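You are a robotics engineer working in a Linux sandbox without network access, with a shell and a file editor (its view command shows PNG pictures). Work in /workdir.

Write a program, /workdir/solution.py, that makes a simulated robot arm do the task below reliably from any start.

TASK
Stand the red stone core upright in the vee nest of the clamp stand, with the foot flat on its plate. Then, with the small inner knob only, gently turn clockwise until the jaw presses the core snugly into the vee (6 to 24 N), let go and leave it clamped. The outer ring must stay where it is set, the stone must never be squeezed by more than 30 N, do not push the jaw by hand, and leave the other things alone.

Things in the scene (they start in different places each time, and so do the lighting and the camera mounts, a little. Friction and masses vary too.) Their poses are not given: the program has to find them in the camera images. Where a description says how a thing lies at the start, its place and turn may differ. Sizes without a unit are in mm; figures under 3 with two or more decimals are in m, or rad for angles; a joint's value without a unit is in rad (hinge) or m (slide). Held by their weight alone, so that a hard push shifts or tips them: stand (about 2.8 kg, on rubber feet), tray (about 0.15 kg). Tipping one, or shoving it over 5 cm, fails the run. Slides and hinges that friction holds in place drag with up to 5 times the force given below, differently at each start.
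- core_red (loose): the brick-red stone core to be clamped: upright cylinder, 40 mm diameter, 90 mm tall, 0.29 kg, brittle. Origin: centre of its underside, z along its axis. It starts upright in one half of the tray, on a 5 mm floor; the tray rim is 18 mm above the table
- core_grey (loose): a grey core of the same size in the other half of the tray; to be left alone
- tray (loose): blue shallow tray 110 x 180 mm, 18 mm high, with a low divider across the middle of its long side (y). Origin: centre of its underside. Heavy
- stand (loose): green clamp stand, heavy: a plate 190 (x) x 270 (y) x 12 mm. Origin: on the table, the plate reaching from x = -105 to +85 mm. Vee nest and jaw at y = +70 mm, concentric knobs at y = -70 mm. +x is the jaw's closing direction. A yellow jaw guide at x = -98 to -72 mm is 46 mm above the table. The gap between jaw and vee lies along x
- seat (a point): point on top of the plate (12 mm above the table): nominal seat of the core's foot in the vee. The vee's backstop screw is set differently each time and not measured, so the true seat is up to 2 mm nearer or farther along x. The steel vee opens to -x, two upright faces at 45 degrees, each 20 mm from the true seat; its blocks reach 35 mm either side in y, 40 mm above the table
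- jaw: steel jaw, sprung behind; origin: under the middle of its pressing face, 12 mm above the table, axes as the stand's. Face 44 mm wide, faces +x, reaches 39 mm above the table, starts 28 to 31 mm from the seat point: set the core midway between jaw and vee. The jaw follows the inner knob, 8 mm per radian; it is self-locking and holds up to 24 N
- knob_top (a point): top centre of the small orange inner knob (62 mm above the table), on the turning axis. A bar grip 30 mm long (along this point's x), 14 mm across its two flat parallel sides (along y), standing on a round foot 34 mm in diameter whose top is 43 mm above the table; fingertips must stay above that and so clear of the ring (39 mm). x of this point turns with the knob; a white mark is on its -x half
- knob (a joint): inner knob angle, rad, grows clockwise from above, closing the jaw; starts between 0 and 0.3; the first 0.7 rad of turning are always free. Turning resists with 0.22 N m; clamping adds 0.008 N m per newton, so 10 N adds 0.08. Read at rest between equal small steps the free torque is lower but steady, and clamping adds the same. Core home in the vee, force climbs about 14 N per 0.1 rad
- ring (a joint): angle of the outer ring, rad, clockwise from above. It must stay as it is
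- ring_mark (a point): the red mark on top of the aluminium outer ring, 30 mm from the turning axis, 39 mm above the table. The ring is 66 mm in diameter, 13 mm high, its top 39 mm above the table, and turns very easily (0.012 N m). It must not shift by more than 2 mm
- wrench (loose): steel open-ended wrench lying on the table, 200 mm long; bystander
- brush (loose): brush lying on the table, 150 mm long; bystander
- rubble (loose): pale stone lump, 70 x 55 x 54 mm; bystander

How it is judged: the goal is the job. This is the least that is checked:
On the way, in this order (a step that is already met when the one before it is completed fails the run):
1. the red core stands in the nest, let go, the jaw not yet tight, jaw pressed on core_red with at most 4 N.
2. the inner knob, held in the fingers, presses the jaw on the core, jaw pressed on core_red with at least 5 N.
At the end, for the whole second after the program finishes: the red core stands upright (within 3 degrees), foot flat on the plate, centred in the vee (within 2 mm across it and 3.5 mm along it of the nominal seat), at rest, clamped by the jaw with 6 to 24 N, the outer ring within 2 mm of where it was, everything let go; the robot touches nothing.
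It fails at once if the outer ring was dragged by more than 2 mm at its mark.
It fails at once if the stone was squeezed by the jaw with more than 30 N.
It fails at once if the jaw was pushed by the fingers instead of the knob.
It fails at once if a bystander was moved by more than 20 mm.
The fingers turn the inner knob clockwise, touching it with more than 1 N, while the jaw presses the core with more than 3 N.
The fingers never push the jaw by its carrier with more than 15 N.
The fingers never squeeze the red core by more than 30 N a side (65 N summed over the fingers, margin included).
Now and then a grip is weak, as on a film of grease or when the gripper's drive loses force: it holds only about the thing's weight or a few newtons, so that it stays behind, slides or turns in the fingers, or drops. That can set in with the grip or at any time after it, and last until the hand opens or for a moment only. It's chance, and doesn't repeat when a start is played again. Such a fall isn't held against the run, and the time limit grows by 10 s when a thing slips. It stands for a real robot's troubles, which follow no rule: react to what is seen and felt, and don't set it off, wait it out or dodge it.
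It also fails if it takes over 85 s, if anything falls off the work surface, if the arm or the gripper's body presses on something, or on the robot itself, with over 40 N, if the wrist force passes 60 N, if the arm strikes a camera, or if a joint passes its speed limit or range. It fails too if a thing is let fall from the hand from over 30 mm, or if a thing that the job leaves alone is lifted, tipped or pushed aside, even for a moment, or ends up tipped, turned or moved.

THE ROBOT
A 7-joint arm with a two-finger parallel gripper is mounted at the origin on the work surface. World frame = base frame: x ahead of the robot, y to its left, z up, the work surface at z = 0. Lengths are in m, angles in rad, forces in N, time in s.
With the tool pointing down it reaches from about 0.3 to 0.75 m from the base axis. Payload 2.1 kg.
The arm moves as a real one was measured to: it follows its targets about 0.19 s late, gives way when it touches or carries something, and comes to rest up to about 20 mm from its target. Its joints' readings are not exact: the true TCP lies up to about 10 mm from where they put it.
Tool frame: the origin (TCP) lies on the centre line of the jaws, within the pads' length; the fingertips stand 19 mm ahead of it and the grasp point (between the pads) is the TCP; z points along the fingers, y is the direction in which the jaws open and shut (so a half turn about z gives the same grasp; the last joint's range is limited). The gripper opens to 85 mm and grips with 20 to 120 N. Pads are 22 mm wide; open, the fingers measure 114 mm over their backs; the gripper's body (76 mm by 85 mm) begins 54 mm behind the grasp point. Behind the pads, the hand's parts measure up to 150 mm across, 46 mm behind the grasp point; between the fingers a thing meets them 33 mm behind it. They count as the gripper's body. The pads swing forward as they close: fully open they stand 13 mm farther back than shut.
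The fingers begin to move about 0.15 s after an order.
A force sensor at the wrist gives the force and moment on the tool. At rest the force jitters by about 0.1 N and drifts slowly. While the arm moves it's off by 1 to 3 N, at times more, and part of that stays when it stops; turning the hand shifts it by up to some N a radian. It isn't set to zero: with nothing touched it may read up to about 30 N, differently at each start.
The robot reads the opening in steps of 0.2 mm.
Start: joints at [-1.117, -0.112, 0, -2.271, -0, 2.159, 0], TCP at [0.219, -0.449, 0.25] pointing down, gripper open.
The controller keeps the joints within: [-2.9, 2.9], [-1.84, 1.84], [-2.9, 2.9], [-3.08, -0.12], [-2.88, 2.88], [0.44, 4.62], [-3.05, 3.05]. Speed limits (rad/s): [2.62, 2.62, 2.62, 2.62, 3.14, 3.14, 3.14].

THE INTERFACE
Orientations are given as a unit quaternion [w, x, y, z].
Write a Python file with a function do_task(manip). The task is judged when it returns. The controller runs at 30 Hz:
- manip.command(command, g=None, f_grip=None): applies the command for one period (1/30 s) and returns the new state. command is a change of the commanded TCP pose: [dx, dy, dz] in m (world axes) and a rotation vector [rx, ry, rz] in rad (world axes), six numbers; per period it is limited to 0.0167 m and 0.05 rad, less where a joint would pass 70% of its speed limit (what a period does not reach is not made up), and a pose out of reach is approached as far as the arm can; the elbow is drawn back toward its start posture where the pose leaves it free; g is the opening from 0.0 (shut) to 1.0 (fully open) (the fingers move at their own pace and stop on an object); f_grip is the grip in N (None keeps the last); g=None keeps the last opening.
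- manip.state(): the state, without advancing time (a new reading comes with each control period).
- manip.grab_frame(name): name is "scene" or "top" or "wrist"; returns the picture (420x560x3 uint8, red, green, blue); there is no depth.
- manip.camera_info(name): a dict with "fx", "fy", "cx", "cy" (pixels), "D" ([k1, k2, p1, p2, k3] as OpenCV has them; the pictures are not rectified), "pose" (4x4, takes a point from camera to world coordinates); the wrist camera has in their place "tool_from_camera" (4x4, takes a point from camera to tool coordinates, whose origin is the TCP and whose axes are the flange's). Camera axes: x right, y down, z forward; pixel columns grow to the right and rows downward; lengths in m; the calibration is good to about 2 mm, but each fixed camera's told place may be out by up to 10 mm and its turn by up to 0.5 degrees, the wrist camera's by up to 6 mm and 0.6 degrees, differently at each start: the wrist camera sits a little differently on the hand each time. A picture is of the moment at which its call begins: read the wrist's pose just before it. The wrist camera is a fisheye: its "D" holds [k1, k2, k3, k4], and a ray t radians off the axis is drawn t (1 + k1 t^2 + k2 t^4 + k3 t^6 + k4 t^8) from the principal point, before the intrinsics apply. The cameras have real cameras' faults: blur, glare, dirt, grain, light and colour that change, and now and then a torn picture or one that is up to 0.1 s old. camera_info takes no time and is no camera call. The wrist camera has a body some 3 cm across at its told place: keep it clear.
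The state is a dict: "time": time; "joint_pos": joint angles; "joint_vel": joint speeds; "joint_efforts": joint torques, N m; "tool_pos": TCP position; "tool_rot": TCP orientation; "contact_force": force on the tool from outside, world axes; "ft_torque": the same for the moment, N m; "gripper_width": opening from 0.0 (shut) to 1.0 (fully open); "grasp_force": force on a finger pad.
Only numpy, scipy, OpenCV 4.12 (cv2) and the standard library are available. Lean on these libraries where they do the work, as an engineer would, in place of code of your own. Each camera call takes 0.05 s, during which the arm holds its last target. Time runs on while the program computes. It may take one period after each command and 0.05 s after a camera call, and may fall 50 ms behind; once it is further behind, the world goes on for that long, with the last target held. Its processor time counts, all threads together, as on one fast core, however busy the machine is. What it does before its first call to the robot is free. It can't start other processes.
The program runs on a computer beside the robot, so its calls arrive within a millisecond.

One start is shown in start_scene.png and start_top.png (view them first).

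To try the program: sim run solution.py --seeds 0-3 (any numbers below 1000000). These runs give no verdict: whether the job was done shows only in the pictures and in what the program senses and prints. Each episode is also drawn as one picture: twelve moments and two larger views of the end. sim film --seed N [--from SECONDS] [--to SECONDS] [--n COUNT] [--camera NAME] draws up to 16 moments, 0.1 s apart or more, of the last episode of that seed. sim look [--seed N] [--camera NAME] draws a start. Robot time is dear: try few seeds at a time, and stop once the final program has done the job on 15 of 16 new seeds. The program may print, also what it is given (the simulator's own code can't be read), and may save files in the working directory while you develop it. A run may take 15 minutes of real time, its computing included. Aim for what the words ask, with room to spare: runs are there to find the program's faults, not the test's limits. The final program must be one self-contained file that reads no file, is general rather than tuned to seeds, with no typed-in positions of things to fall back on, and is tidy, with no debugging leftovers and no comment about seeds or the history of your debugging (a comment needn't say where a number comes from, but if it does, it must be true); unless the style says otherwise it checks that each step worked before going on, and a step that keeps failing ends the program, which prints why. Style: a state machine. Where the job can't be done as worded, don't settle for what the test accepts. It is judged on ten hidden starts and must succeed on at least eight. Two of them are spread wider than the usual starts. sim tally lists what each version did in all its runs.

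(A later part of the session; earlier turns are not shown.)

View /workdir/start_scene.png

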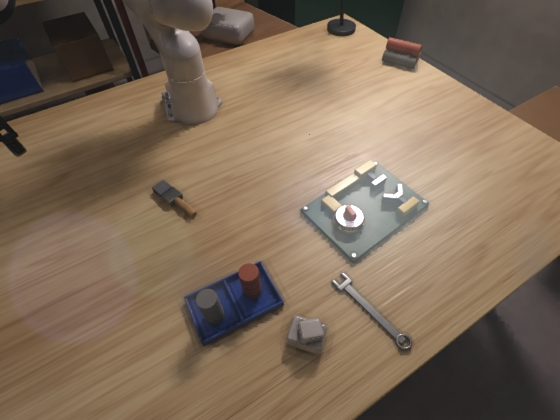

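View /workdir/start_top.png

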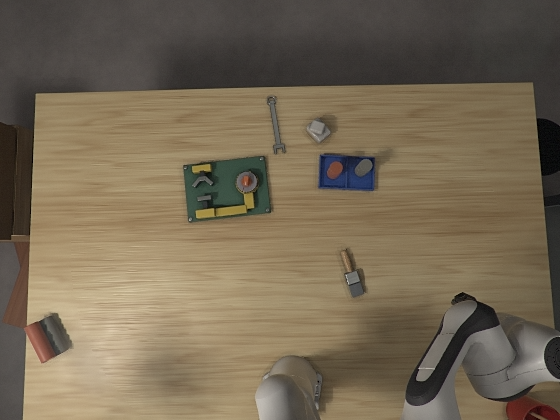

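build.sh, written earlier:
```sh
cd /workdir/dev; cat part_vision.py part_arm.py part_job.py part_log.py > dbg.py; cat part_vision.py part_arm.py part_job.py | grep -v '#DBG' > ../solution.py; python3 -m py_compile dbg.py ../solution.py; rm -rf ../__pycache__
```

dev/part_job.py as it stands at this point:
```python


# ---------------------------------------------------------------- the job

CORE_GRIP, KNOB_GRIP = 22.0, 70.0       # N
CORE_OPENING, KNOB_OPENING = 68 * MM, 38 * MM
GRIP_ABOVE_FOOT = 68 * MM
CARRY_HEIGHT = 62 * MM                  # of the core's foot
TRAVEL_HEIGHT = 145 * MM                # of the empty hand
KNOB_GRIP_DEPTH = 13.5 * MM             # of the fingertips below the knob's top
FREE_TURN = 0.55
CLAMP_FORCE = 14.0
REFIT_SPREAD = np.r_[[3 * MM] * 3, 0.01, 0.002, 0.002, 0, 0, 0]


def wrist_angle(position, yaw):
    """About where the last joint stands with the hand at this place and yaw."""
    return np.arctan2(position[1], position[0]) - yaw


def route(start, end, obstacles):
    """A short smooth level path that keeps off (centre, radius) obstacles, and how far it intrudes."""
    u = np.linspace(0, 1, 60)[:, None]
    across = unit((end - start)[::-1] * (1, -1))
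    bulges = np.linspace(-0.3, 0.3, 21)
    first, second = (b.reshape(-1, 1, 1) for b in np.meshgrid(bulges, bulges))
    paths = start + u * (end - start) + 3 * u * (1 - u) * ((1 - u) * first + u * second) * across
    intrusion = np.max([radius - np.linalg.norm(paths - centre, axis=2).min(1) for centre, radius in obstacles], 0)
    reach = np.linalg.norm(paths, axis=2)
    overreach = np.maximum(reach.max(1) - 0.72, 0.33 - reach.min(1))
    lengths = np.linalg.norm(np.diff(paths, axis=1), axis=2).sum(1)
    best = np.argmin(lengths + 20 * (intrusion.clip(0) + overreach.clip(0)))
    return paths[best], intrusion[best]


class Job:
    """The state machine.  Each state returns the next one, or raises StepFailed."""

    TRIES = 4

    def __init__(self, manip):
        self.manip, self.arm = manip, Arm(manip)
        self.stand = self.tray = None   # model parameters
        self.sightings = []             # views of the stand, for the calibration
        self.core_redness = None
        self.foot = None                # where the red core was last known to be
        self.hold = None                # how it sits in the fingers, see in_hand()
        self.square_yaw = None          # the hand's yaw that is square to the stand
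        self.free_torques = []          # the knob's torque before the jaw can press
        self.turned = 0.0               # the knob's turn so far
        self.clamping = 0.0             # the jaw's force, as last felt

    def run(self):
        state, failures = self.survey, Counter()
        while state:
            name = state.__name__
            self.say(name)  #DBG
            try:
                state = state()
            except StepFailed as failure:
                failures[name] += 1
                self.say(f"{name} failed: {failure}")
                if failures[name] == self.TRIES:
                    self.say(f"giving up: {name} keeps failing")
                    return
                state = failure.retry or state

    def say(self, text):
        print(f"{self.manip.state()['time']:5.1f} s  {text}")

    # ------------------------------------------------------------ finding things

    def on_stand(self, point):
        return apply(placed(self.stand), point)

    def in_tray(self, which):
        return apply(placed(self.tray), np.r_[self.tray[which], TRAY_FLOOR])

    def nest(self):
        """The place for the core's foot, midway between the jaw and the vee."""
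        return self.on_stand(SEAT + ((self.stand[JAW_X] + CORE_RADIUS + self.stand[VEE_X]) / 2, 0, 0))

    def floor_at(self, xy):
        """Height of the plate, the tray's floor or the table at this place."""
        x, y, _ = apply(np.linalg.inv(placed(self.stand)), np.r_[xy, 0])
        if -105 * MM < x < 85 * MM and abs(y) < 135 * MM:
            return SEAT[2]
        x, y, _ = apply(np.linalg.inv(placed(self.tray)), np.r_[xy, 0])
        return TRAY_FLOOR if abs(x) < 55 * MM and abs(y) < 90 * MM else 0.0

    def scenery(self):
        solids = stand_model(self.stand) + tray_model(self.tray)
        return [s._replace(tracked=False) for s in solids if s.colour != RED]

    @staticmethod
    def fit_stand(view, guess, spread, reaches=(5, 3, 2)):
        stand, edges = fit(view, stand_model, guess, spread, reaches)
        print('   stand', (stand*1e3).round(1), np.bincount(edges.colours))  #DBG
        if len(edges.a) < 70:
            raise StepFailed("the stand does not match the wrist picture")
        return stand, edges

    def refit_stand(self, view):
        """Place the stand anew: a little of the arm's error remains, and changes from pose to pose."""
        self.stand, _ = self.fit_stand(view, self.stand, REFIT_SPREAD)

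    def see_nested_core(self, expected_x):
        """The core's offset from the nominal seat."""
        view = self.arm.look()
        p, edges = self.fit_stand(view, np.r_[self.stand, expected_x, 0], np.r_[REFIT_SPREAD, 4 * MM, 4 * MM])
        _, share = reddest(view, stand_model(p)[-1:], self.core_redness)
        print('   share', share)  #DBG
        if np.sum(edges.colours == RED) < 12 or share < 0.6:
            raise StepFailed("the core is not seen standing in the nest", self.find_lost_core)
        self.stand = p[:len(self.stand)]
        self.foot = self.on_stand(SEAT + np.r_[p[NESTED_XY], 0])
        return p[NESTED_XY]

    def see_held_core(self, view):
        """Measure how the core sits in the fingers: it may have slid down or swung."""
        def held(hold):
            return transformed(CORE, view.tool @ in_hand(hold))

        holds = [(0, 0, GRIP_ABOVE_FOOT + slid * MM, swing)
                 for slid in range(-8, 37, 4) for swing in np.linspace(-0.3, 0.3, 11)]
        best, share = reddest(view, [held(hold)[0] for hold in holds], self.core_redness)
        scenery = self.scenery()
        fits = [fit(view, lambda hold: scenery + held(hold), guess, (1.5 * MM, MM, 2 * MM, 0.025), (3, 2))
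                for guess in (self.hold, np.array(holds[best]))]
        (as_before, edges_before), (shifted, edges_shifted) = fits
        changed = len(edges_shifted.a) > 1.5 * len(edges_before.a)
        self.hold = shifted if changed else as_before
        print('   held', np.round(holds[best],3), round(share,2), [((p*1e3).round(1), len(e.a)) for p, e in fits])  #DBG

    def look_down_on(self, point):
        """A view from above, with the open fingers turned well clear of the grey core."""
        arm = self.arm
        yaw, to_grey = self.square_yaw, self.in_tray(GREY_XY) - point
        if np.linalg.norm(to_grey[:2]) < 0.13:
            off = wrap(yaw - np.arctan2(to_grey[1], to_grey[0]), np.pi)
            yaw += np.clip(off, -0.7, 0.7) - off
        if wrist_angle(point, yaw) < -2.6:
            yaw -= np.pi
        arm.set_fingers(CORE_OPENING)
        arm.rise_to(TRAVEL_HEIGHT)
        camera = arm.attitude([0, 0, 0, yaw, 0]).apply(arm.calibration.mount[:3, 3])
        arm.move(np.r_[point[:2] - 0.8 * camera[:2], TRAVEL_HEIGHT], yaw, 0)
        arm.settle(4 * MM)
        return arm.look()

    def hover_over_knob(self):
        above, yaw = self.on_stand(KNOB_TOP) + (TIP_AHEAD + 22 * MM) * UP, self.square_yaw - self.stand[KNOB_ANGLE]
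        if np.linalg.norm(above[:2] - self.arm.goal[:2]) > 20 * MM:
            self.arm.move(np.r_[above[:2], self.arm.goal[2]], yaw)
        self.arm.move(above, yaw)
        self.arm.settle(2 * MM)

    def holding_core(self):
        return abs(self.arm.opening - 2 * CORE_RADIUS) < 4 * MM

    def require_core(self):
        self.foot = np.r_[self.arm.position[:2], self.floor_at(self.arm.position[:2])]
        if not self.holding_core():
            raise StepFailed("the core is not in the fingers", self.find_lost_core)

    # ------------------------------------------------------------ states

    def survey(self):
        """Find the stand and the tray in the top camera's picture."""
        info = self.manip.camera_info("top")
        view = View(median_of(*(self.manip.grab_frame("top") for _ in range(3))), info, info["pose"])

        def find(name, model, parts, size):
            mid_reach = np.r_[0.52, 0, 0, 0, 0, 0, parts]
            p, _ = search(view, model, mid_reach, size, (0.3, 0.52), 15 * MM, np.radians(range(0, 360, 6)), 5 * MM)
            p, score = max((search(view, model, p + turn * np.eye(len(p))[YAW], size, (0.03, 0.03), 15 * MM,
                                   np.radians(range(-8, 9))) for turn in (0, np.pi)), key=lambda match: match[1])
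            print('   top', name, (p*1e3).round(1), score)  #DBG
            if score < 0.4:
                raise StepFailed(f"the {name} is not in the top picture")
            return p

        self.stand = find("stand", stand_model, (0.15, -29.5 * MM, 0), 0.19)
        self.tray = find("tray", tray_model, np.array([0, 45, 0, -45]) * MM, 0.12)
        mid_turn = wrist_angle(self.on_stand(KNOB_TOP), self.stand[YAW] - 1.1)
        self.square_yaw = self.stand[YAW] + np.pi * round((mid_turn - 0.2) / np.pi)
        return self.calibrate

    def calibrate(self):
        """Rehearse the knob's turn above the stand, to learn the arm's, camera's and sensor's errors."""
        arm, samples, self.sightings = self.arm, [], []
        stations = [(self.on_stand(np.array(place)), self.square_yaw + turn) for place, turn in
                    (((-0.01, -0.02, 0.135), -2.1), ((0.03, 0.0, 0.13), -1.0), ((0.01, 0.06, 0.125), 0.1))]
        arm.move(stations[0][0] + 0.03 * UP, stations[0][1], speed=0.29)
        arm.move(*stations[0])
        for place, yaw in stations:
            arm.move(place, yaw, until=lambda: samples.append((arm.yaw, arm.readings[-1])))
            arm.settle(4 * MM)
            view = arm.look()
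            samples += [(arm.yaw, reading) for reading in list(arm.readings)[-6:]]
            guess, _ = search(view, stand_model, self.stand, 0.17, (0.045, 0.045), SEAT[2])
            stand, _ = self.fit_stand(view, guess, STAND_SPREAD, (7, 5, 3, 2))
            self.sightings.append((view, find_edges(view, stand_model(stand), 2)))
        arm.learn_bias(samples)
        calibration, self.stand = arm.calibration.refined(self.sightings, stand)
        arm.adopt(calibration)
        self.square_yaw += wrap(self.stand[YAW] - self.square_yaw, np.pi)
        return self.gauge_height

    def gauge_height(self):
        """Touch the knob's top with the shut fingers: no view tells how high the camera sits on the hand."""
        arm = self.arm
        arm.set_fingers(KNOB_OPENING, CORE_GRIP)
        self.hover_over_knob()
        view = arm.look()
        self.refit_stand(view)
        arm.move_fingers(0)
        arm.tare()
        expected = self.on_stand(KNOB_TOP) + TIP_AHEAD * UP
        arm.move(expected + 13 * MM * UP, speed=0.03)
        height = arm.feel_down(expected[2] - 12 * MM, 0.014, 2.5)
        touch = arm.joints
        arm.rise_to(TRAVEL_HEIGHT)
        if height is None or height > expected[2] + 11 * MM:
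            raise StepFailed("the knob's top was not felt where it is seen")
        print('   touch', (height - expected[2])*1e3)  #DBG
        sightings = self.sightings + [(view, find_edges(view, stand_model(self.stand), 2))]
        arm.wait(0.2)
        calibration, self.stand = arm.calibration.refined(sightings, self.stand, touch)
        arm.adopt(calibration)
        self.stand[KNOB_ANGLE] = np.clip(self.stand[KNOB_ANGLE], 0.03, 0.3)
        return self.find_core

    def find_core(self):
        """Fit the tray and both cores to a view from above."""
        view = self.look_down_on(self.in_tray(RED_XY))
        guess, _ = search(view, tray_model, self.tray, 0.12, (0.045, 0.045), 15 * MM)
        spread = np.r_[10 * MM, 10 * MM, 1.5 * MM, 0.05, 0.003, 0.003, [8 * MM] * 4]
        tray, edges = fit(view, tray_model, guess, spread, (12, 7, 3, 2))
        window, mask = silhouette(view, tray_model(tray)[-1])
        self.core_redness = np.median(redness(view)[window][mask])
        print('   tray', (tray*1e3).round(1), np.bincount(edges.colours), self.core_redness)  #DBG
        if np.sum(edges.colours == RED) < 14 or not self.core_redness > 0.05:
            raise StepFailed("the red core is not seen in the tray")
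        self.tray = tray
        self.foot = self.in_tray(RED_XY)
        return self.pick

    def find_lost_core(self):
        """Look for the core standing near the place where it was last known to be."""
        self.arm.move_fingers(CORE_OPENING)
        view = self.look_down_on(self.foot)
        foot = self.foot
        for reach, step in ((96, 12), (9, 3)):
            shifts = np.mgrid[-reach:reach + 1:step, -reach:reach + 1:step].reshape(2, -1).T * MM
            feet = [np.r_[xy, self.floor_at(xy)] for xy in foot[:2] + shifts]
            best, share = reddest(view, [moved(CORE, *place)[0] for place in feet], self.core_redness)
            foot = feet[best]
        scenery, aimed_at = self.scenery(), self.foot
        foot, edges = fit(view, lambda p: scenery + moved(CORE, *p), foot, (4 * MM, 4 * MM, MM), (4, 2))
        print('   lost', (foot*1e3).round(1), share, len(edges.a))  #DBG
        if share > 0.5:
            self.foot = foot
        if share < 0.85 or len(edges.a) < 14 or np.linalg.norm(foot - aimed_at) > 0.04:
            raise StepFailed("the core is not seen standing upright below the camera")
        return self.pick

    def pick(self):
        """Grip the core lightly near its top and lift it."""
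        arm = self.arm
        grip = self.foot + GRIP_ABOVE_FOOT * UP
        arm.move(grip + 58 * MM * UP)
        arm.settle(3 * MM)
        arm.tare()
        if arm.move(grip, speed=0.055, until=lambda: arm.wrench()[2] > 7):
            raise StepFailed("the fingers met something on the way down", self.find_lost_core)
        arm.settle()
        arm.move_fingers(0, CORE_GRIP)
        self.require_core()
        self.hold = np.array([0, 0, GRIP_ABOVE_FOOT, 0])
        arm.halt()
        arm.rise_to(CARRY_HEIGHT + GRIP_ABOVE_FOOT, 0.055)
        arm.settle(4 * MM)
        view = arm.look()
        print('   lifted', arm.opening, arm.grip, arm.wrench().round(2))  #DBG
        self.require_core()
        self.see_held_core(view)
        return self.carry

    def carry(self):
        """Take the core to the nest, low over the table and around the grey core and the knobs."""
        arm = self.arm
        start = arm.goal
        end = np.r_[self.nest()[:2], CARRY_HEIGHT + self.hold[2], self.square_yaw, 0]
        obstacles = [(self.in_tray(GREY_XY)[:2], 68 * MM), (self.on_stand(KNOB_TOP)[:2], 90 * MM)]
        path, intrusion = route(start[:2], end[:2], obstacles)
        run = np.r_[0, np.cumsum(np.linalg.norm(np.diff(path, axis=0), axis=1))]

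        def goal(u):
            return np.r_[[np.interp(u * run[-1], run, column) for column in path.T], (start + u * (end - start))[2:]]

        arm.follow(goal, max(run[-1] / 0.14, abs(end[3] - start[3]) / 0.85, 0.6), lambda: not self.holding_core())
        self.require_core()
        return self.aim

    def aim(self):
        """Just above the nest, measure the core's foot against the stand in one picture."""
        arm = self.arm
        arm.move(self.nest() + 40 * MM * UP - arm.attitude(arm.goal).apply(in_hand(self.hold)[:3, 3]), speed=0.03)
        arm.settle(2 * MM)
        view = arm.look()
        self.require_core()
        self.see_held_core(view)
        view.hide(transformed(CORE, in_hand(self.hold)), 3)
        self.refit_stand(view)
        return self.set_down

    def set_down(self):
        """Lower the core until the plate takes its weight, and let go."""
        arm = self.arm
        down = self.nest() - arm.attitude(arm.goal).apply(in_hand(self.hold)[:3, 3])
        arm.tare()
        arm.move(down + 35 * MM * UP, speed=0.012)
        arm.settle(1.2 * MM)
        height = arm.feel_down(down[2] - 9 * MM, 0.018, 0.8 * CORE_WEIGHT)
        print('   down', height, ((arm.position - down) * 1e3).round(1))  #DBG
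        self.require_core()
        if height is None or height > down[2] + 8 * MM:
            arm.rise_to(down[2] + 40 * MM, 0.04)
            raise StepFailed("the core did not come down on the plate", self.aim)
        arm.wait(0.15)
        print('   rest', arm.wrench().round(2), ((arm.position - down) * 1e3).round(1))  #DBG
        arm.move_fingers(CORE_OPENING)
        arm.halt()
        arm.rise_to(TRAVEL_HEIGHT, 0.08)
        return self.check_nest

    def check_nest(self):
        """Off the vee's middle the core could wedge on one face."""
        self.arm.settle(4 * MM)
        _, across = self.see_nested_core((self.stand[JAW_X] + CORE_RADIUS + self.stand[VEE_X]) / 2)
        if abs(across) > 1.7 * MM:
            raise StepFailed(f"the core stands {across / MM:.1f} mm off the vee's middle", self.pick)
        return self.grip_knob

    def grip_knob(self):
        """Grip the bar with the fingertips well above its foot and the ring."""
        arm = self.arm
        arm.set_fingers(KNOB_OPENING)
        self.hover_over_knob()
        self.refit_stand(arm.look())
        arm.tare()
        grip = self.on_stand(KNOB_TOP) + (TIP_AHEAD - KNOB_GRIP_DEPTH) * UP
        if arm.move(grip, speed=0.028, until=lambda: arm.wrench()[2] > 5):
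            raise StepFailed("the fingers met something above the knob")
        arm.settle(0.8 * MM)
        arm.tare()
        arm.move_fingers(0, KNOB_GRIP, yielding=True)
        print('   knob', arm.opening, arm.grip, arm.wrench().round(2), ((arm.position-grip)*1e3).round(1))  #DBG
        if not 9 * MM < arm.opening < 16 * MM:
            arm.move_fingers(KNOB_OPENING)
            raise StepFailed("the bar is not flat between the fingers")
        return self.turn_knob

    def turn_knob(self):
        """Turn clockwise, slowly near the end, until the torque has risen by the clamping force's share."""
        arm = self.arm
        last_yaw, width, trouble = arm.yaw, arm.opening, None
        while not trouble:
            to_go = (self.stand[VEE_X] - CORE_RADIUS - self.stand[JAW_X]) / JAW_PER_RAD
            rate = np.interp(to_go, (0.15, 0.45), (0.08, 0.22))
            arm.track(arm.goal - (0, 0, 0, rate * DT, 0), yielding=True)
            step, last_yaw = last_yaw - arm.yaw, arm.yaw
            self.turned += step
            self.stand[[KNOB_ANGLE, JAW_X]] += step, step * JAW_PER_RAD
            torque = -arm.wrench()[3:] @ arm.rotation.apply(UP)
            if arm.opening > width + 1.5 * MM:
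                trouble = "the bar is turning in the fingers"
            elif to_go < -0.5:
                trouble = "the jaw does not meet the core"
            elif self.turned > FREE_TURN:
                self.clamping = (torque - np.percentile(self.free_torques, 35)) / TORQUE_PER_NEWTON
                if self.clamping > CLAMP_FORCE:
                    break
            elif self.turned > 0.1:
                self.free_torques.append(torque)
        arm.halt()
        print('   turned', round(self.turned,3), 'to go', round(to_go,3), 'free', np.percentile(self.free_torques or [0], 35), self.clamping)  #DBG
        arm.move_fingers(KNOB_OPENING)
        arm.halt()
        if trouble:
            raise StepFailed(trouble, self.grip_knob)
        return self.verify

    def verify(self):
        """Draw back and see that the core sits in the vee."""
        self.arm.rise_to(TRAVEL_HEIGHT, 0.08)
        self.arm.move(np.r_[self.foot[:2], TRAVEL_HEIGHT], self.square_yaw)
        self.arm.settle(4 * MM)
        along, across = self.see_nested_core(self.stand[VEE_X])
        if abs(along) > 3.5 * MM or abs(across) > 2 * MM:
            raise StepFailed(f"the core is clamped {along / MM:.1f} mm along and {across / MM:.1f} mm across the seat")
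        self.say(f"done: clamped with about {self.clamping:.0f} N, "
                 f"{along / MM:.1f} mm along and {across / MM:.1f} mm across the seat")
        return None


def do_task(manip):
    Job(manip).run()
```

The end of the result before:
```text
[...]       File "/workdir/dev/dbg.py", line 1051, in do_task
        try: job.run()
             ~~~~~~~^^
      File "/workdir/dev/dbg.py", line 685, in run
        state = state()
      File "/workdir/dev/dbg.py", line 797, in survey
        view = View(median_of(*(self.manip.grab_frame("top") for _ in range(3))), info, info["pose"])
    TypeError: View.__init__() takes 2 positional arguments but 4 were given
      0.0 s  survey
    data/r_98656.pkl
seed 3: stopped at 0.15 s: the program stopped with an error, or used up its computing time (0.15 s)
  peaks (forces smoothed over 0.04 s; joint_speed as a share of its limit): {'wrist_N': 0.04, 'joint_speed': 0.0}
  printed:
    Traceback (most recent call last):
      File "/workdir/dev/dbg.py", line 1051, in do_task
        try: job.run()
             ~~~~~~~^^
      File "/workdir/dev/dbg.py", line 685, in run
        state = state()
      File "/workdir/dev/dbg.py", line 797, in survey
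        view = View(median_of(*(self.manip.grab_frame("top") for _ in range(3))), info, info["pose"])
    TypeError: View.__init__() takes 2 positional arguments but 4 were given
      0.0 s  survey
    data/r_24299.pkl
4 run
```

```bash
cd /workdir/dev; sed -i 's/range(3))), info, info\["pose"\])/range(3)))).taken_with(info, info["pose"])/' part_job.py; wc -l part_*; sh build.sh; cd ..; sim run dev/dbg.py --seeds 0-1
```

```text
  166 part_arm.py
  409 part_job.py
   19 part_log.py
  460 part_vision.py
 1054 total
seed 0: ran (50.45 s, 1.4 s of it while the program computed)
  peaks (forces smoothed over 0.04 s; joint_speed as a share of its limit): {'wrist_N': 7.66, 'joint_speed': 0.67}
  printed:
      0.0 s  survey
       top stand [ 547.  -157.     0.  -296.7    0.     0.   150.   -29.5    0. ] 0.9060672521591187
       top tray [595.  302.    0.  558.5   0.    0.    0.   45.    0.  -45. ] 0.8459605574607849
      0.9 s  calibrate
       stand [ 542.7 -170.4    4.8 -263.5   -3.1  -24.6  129.4  -29.6    0.4] [  0  61  89 106   0  15]
       stand [ 546.6 -173.2    5.1 -267.7   -7.5  -29.9  184.9  -29.3    0.4] [  0  86 106  88   0  13]
       stand [ 552.  -168.9    5.2 -263.4  -18.9  -19.1  228.7  -29.2    0.3] [  0  99 131 111   0  25]
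       cal [ 542.2 -160.2    0.  -287.4   -0.    -0.   316.6  -29.1    0.4   -0.8    1.8    2.2   -5.1   27.3   -4.1    3.6   -1.7   -2.9    1.7    2.     3.3    2.2 -364.2 -560.6  376.4  -15.5] 0.37
      7.7 s  gauge_height
       stand [ 542.  -159.8   -0.3 -287.3    0.4   -0.5  316.6  -29.1    0.4] [  0  88 121 103   0  23]
       touch 1.637340334278925
       cal [ 542.4 -158.9   -0.  -289.4    0.    -0.   313.4  -29.2    0.4   -0.2    4.     2.8   -6.2   29.1   -0.8    4.8   -1.7   -3.1    0.6    2.4    3.9    2.1 -478.7 -389.1    7.3  -17.1] 0.38
     13.4 s  find_core
       tray [586.5 299.4  -3.1 612.4  -0.5  -0.2  12.2  48.8 -14.6 -39.3] [ 0  0  0  0  0  0 94 32 63] 0.21623349
     16.8 s  pick
       lifted 0.0392592505854801 24.12041813135147 [ 0.27  0.01 -2.38  0.02 -0.03 -0.  ]
       held [0.    0.    0.068 0.06 ] 1.0 [(array([ 0.3, -0.3, 67.4,  6.9]), 23), (array([-1.3, -0.3, 68.1, 38.6]), 23)]
     22.2 s  carry
     25.4 s  aim
       held [0.    0.    0.068 0.06 ] 0.99 [(array([ 0.3, -0.4, 67.1,  7.6]), 20), (array([-1.2, -0.4, 68.2, 39.3]), 19)]
       stand [ 542.6 -160.    -0.5 -294.2    0.5   -0.2  300.   -29.2    0.4] [ 0 95 86 73  0 31]
     26.5 s  set_down
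       down 0.07697932030001425 [ 0.2 -0.1 -1.7]
       rest [-0.53  0.18  2.74  0.08  0.2   0.01] [ 0.3 -0.2 -1.6]
     32.5 s  check_nest
       stand [ 542.6 -159.5   -0.6 -292.5    0.8   -0.5  300.   -29.2    0.4   -5.4   -0.3] [  0 100 117 100   0  29   0  63]
       share 0.9072781655034895
     33.0 s  grip_knob
       stand [ 542.2 -159.3   -0.3 -289.8    1.6   -0.7  300.   -29.2    0.4] [  0  71 105  75   0  22]
       knob 0.012053278688524592 67.68945448100567 [-5.36  1.64  5.08  0.41  1.48  0.15] [ 0.4 -0.6  0.4]
     38.3 s  turn_knob
       turned 1.154 to go 0.059 free 0.23197491679634866 14.025839680760887
     45.6 s  verify
       stand [ 542.8 -159.3   -0.9 -293.9    2.1   -0.8 1453.6  -20.     0.4   -3.2    1.1] [ 0 96 99 83  0 32  0 41]
       share 0.8870792616720955
     49.0 s  done: clamped with about 14 N, -3.2 mm along and 1.1 mm across the seat
    data/r_73828.pkl
seed 1: ran (50.02 s, 1.43 s of it while the program computed)
  peaks (forces smoothed over 0.04 s; joint_speed as a share of its limit): {'wrist_N': 6.01, 'joint_speed': 0.52}
  printed:
      0.0 s  survey
       top stand [580.  280.    0.  261.8   0.    0.  150.  -29.5   0. ] 0.8846322894096375
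       top tray [ 565.  -137.     0.  2705.3    0.     0.     0.    45.     0.   -45. ] 0.9291672706604004
      0.9 s  calibrate
       stand [590.1 261.1   5.  290.9  -4.  -14.  152.5 -29.   -1.2] [  0  81 106 104   0  20]
       stand [595.7 255.9   5.3 290.2 -24.2 -19.4 149.9 -28.7  -0.8] [ 0 95 98 77  0  9]
       stand [602.3 259.8   5.2 291.6 -14.2 -11.4 299.3 -28.6  -0.8] [  0 124 135 111   0  27]
       cal [ 591.   263.5    0.   276.2   -0.    -0.   347.   -28.6   -1.2   -1.6    1.9   -1.    -2.6   19.5   -4.3    1.2    4.2   -2.9    1.3   -0.5    0.7    2.   257.4 -529.2  190.5  -12.8] 0.35
      8.9 s  gauge_height
       stand [589.7 262.6  -1.1 278.   -0.7  -1.1 347.  -28.6  -1.2] [  0 104 140  92   0  32]
       touch 3.695923454293357
       cal [ 587.2  263.3   -0.   266.4   -0.    -0.   334.6  -28.6   -1.1   -0.2    5.    -0.9   -2.9   22.8   -9.7    9.3    2.9   -2.7   -0.6    2.     3.7    1.6   89.2 -704.9 -292.5  -17.1] 0.33
     14.4 s  find_core
       tray [ 574.7 -156.2   -3.1 2717.2    0.2   -0.2   10.    49.2   17.6  -51.3] [ 0  0  0  0  0  0 78 30 43] 0.29802084
     17.0 s  pick
       lifted 0.0392592505854801 24.351959824562073 [ 0.25  0.21 -3.03 -0.   -0.01  0.  ]
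       held [0.    0.    0.068 0.06 ] 0.97 [(array([ 0.4, -0.2, 67.2,  8.1]), 25), (array([-1.1, -0.2, 67.9, 41.4]), 26)]
     22.4 s  carry
     26.4 s  aim
       held [0.   0.   0.06 0.06] 0.98 [(array([ 0.2, -0.1, 67.2,  6.2]), 22), (array([-1.8, -0. , 61. , 30.3]), 18)]
       stand [587.5 262.9  -0.2 264.1   0.8   0.1 300.  -28.6  -1.1] [  0 105 101  74   0  30]
     27.3 s  set_down
       down 0.07714419885897261 [ 0.6  0.3 -1.8]
       rest [-0.29 -0.    1.29 -0.07  0.07 -0.  ] [ 0.9  0.6 -1.7]
     32.1 s  check_nest
       stand [587.6 263.   -0.4 264.2   1.5  -0.2 300.  -28.6  -1.1  -4.6   0.6] [  0 110 145  92   0  33   0  61]
       share 0.8098591549295775
     32.6 s  grip_knob
       stand [587.5 263.1  -0.5 265.2   1.2   0.  300.  -28.6  -1.1] [  0  84 145  64   0  26]
       knob 0.012053278688524592 70.8850371837616 [-3.82 -1.16  3.69 -0.31  1.07 -0.11] [1.  0.3 0.3]
     38.0 s  turn_knob
       turned 1.0 to go -0.054 free 0.22769211056756683 14.29752978475672
     45.6 s  verify
       stand [ 587.3  263.2   -0.3  266.1    1.3    0.  1300.2  -20.6   -1.1   -1.9    0.3] [  0 109  83  82   0  36   0  43]
       share 0.7910284463894968
     48.6 s  done: clamped with about 14 N, -1.9 mm along and 0.3 mm across the seat
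    data/r_49297.pkl
seed 0 drawn, picture: /workdir/pics/film_9_0.png
seed 1 drawn, picture: /workdir/pics/film_9_1.png
2 run
```

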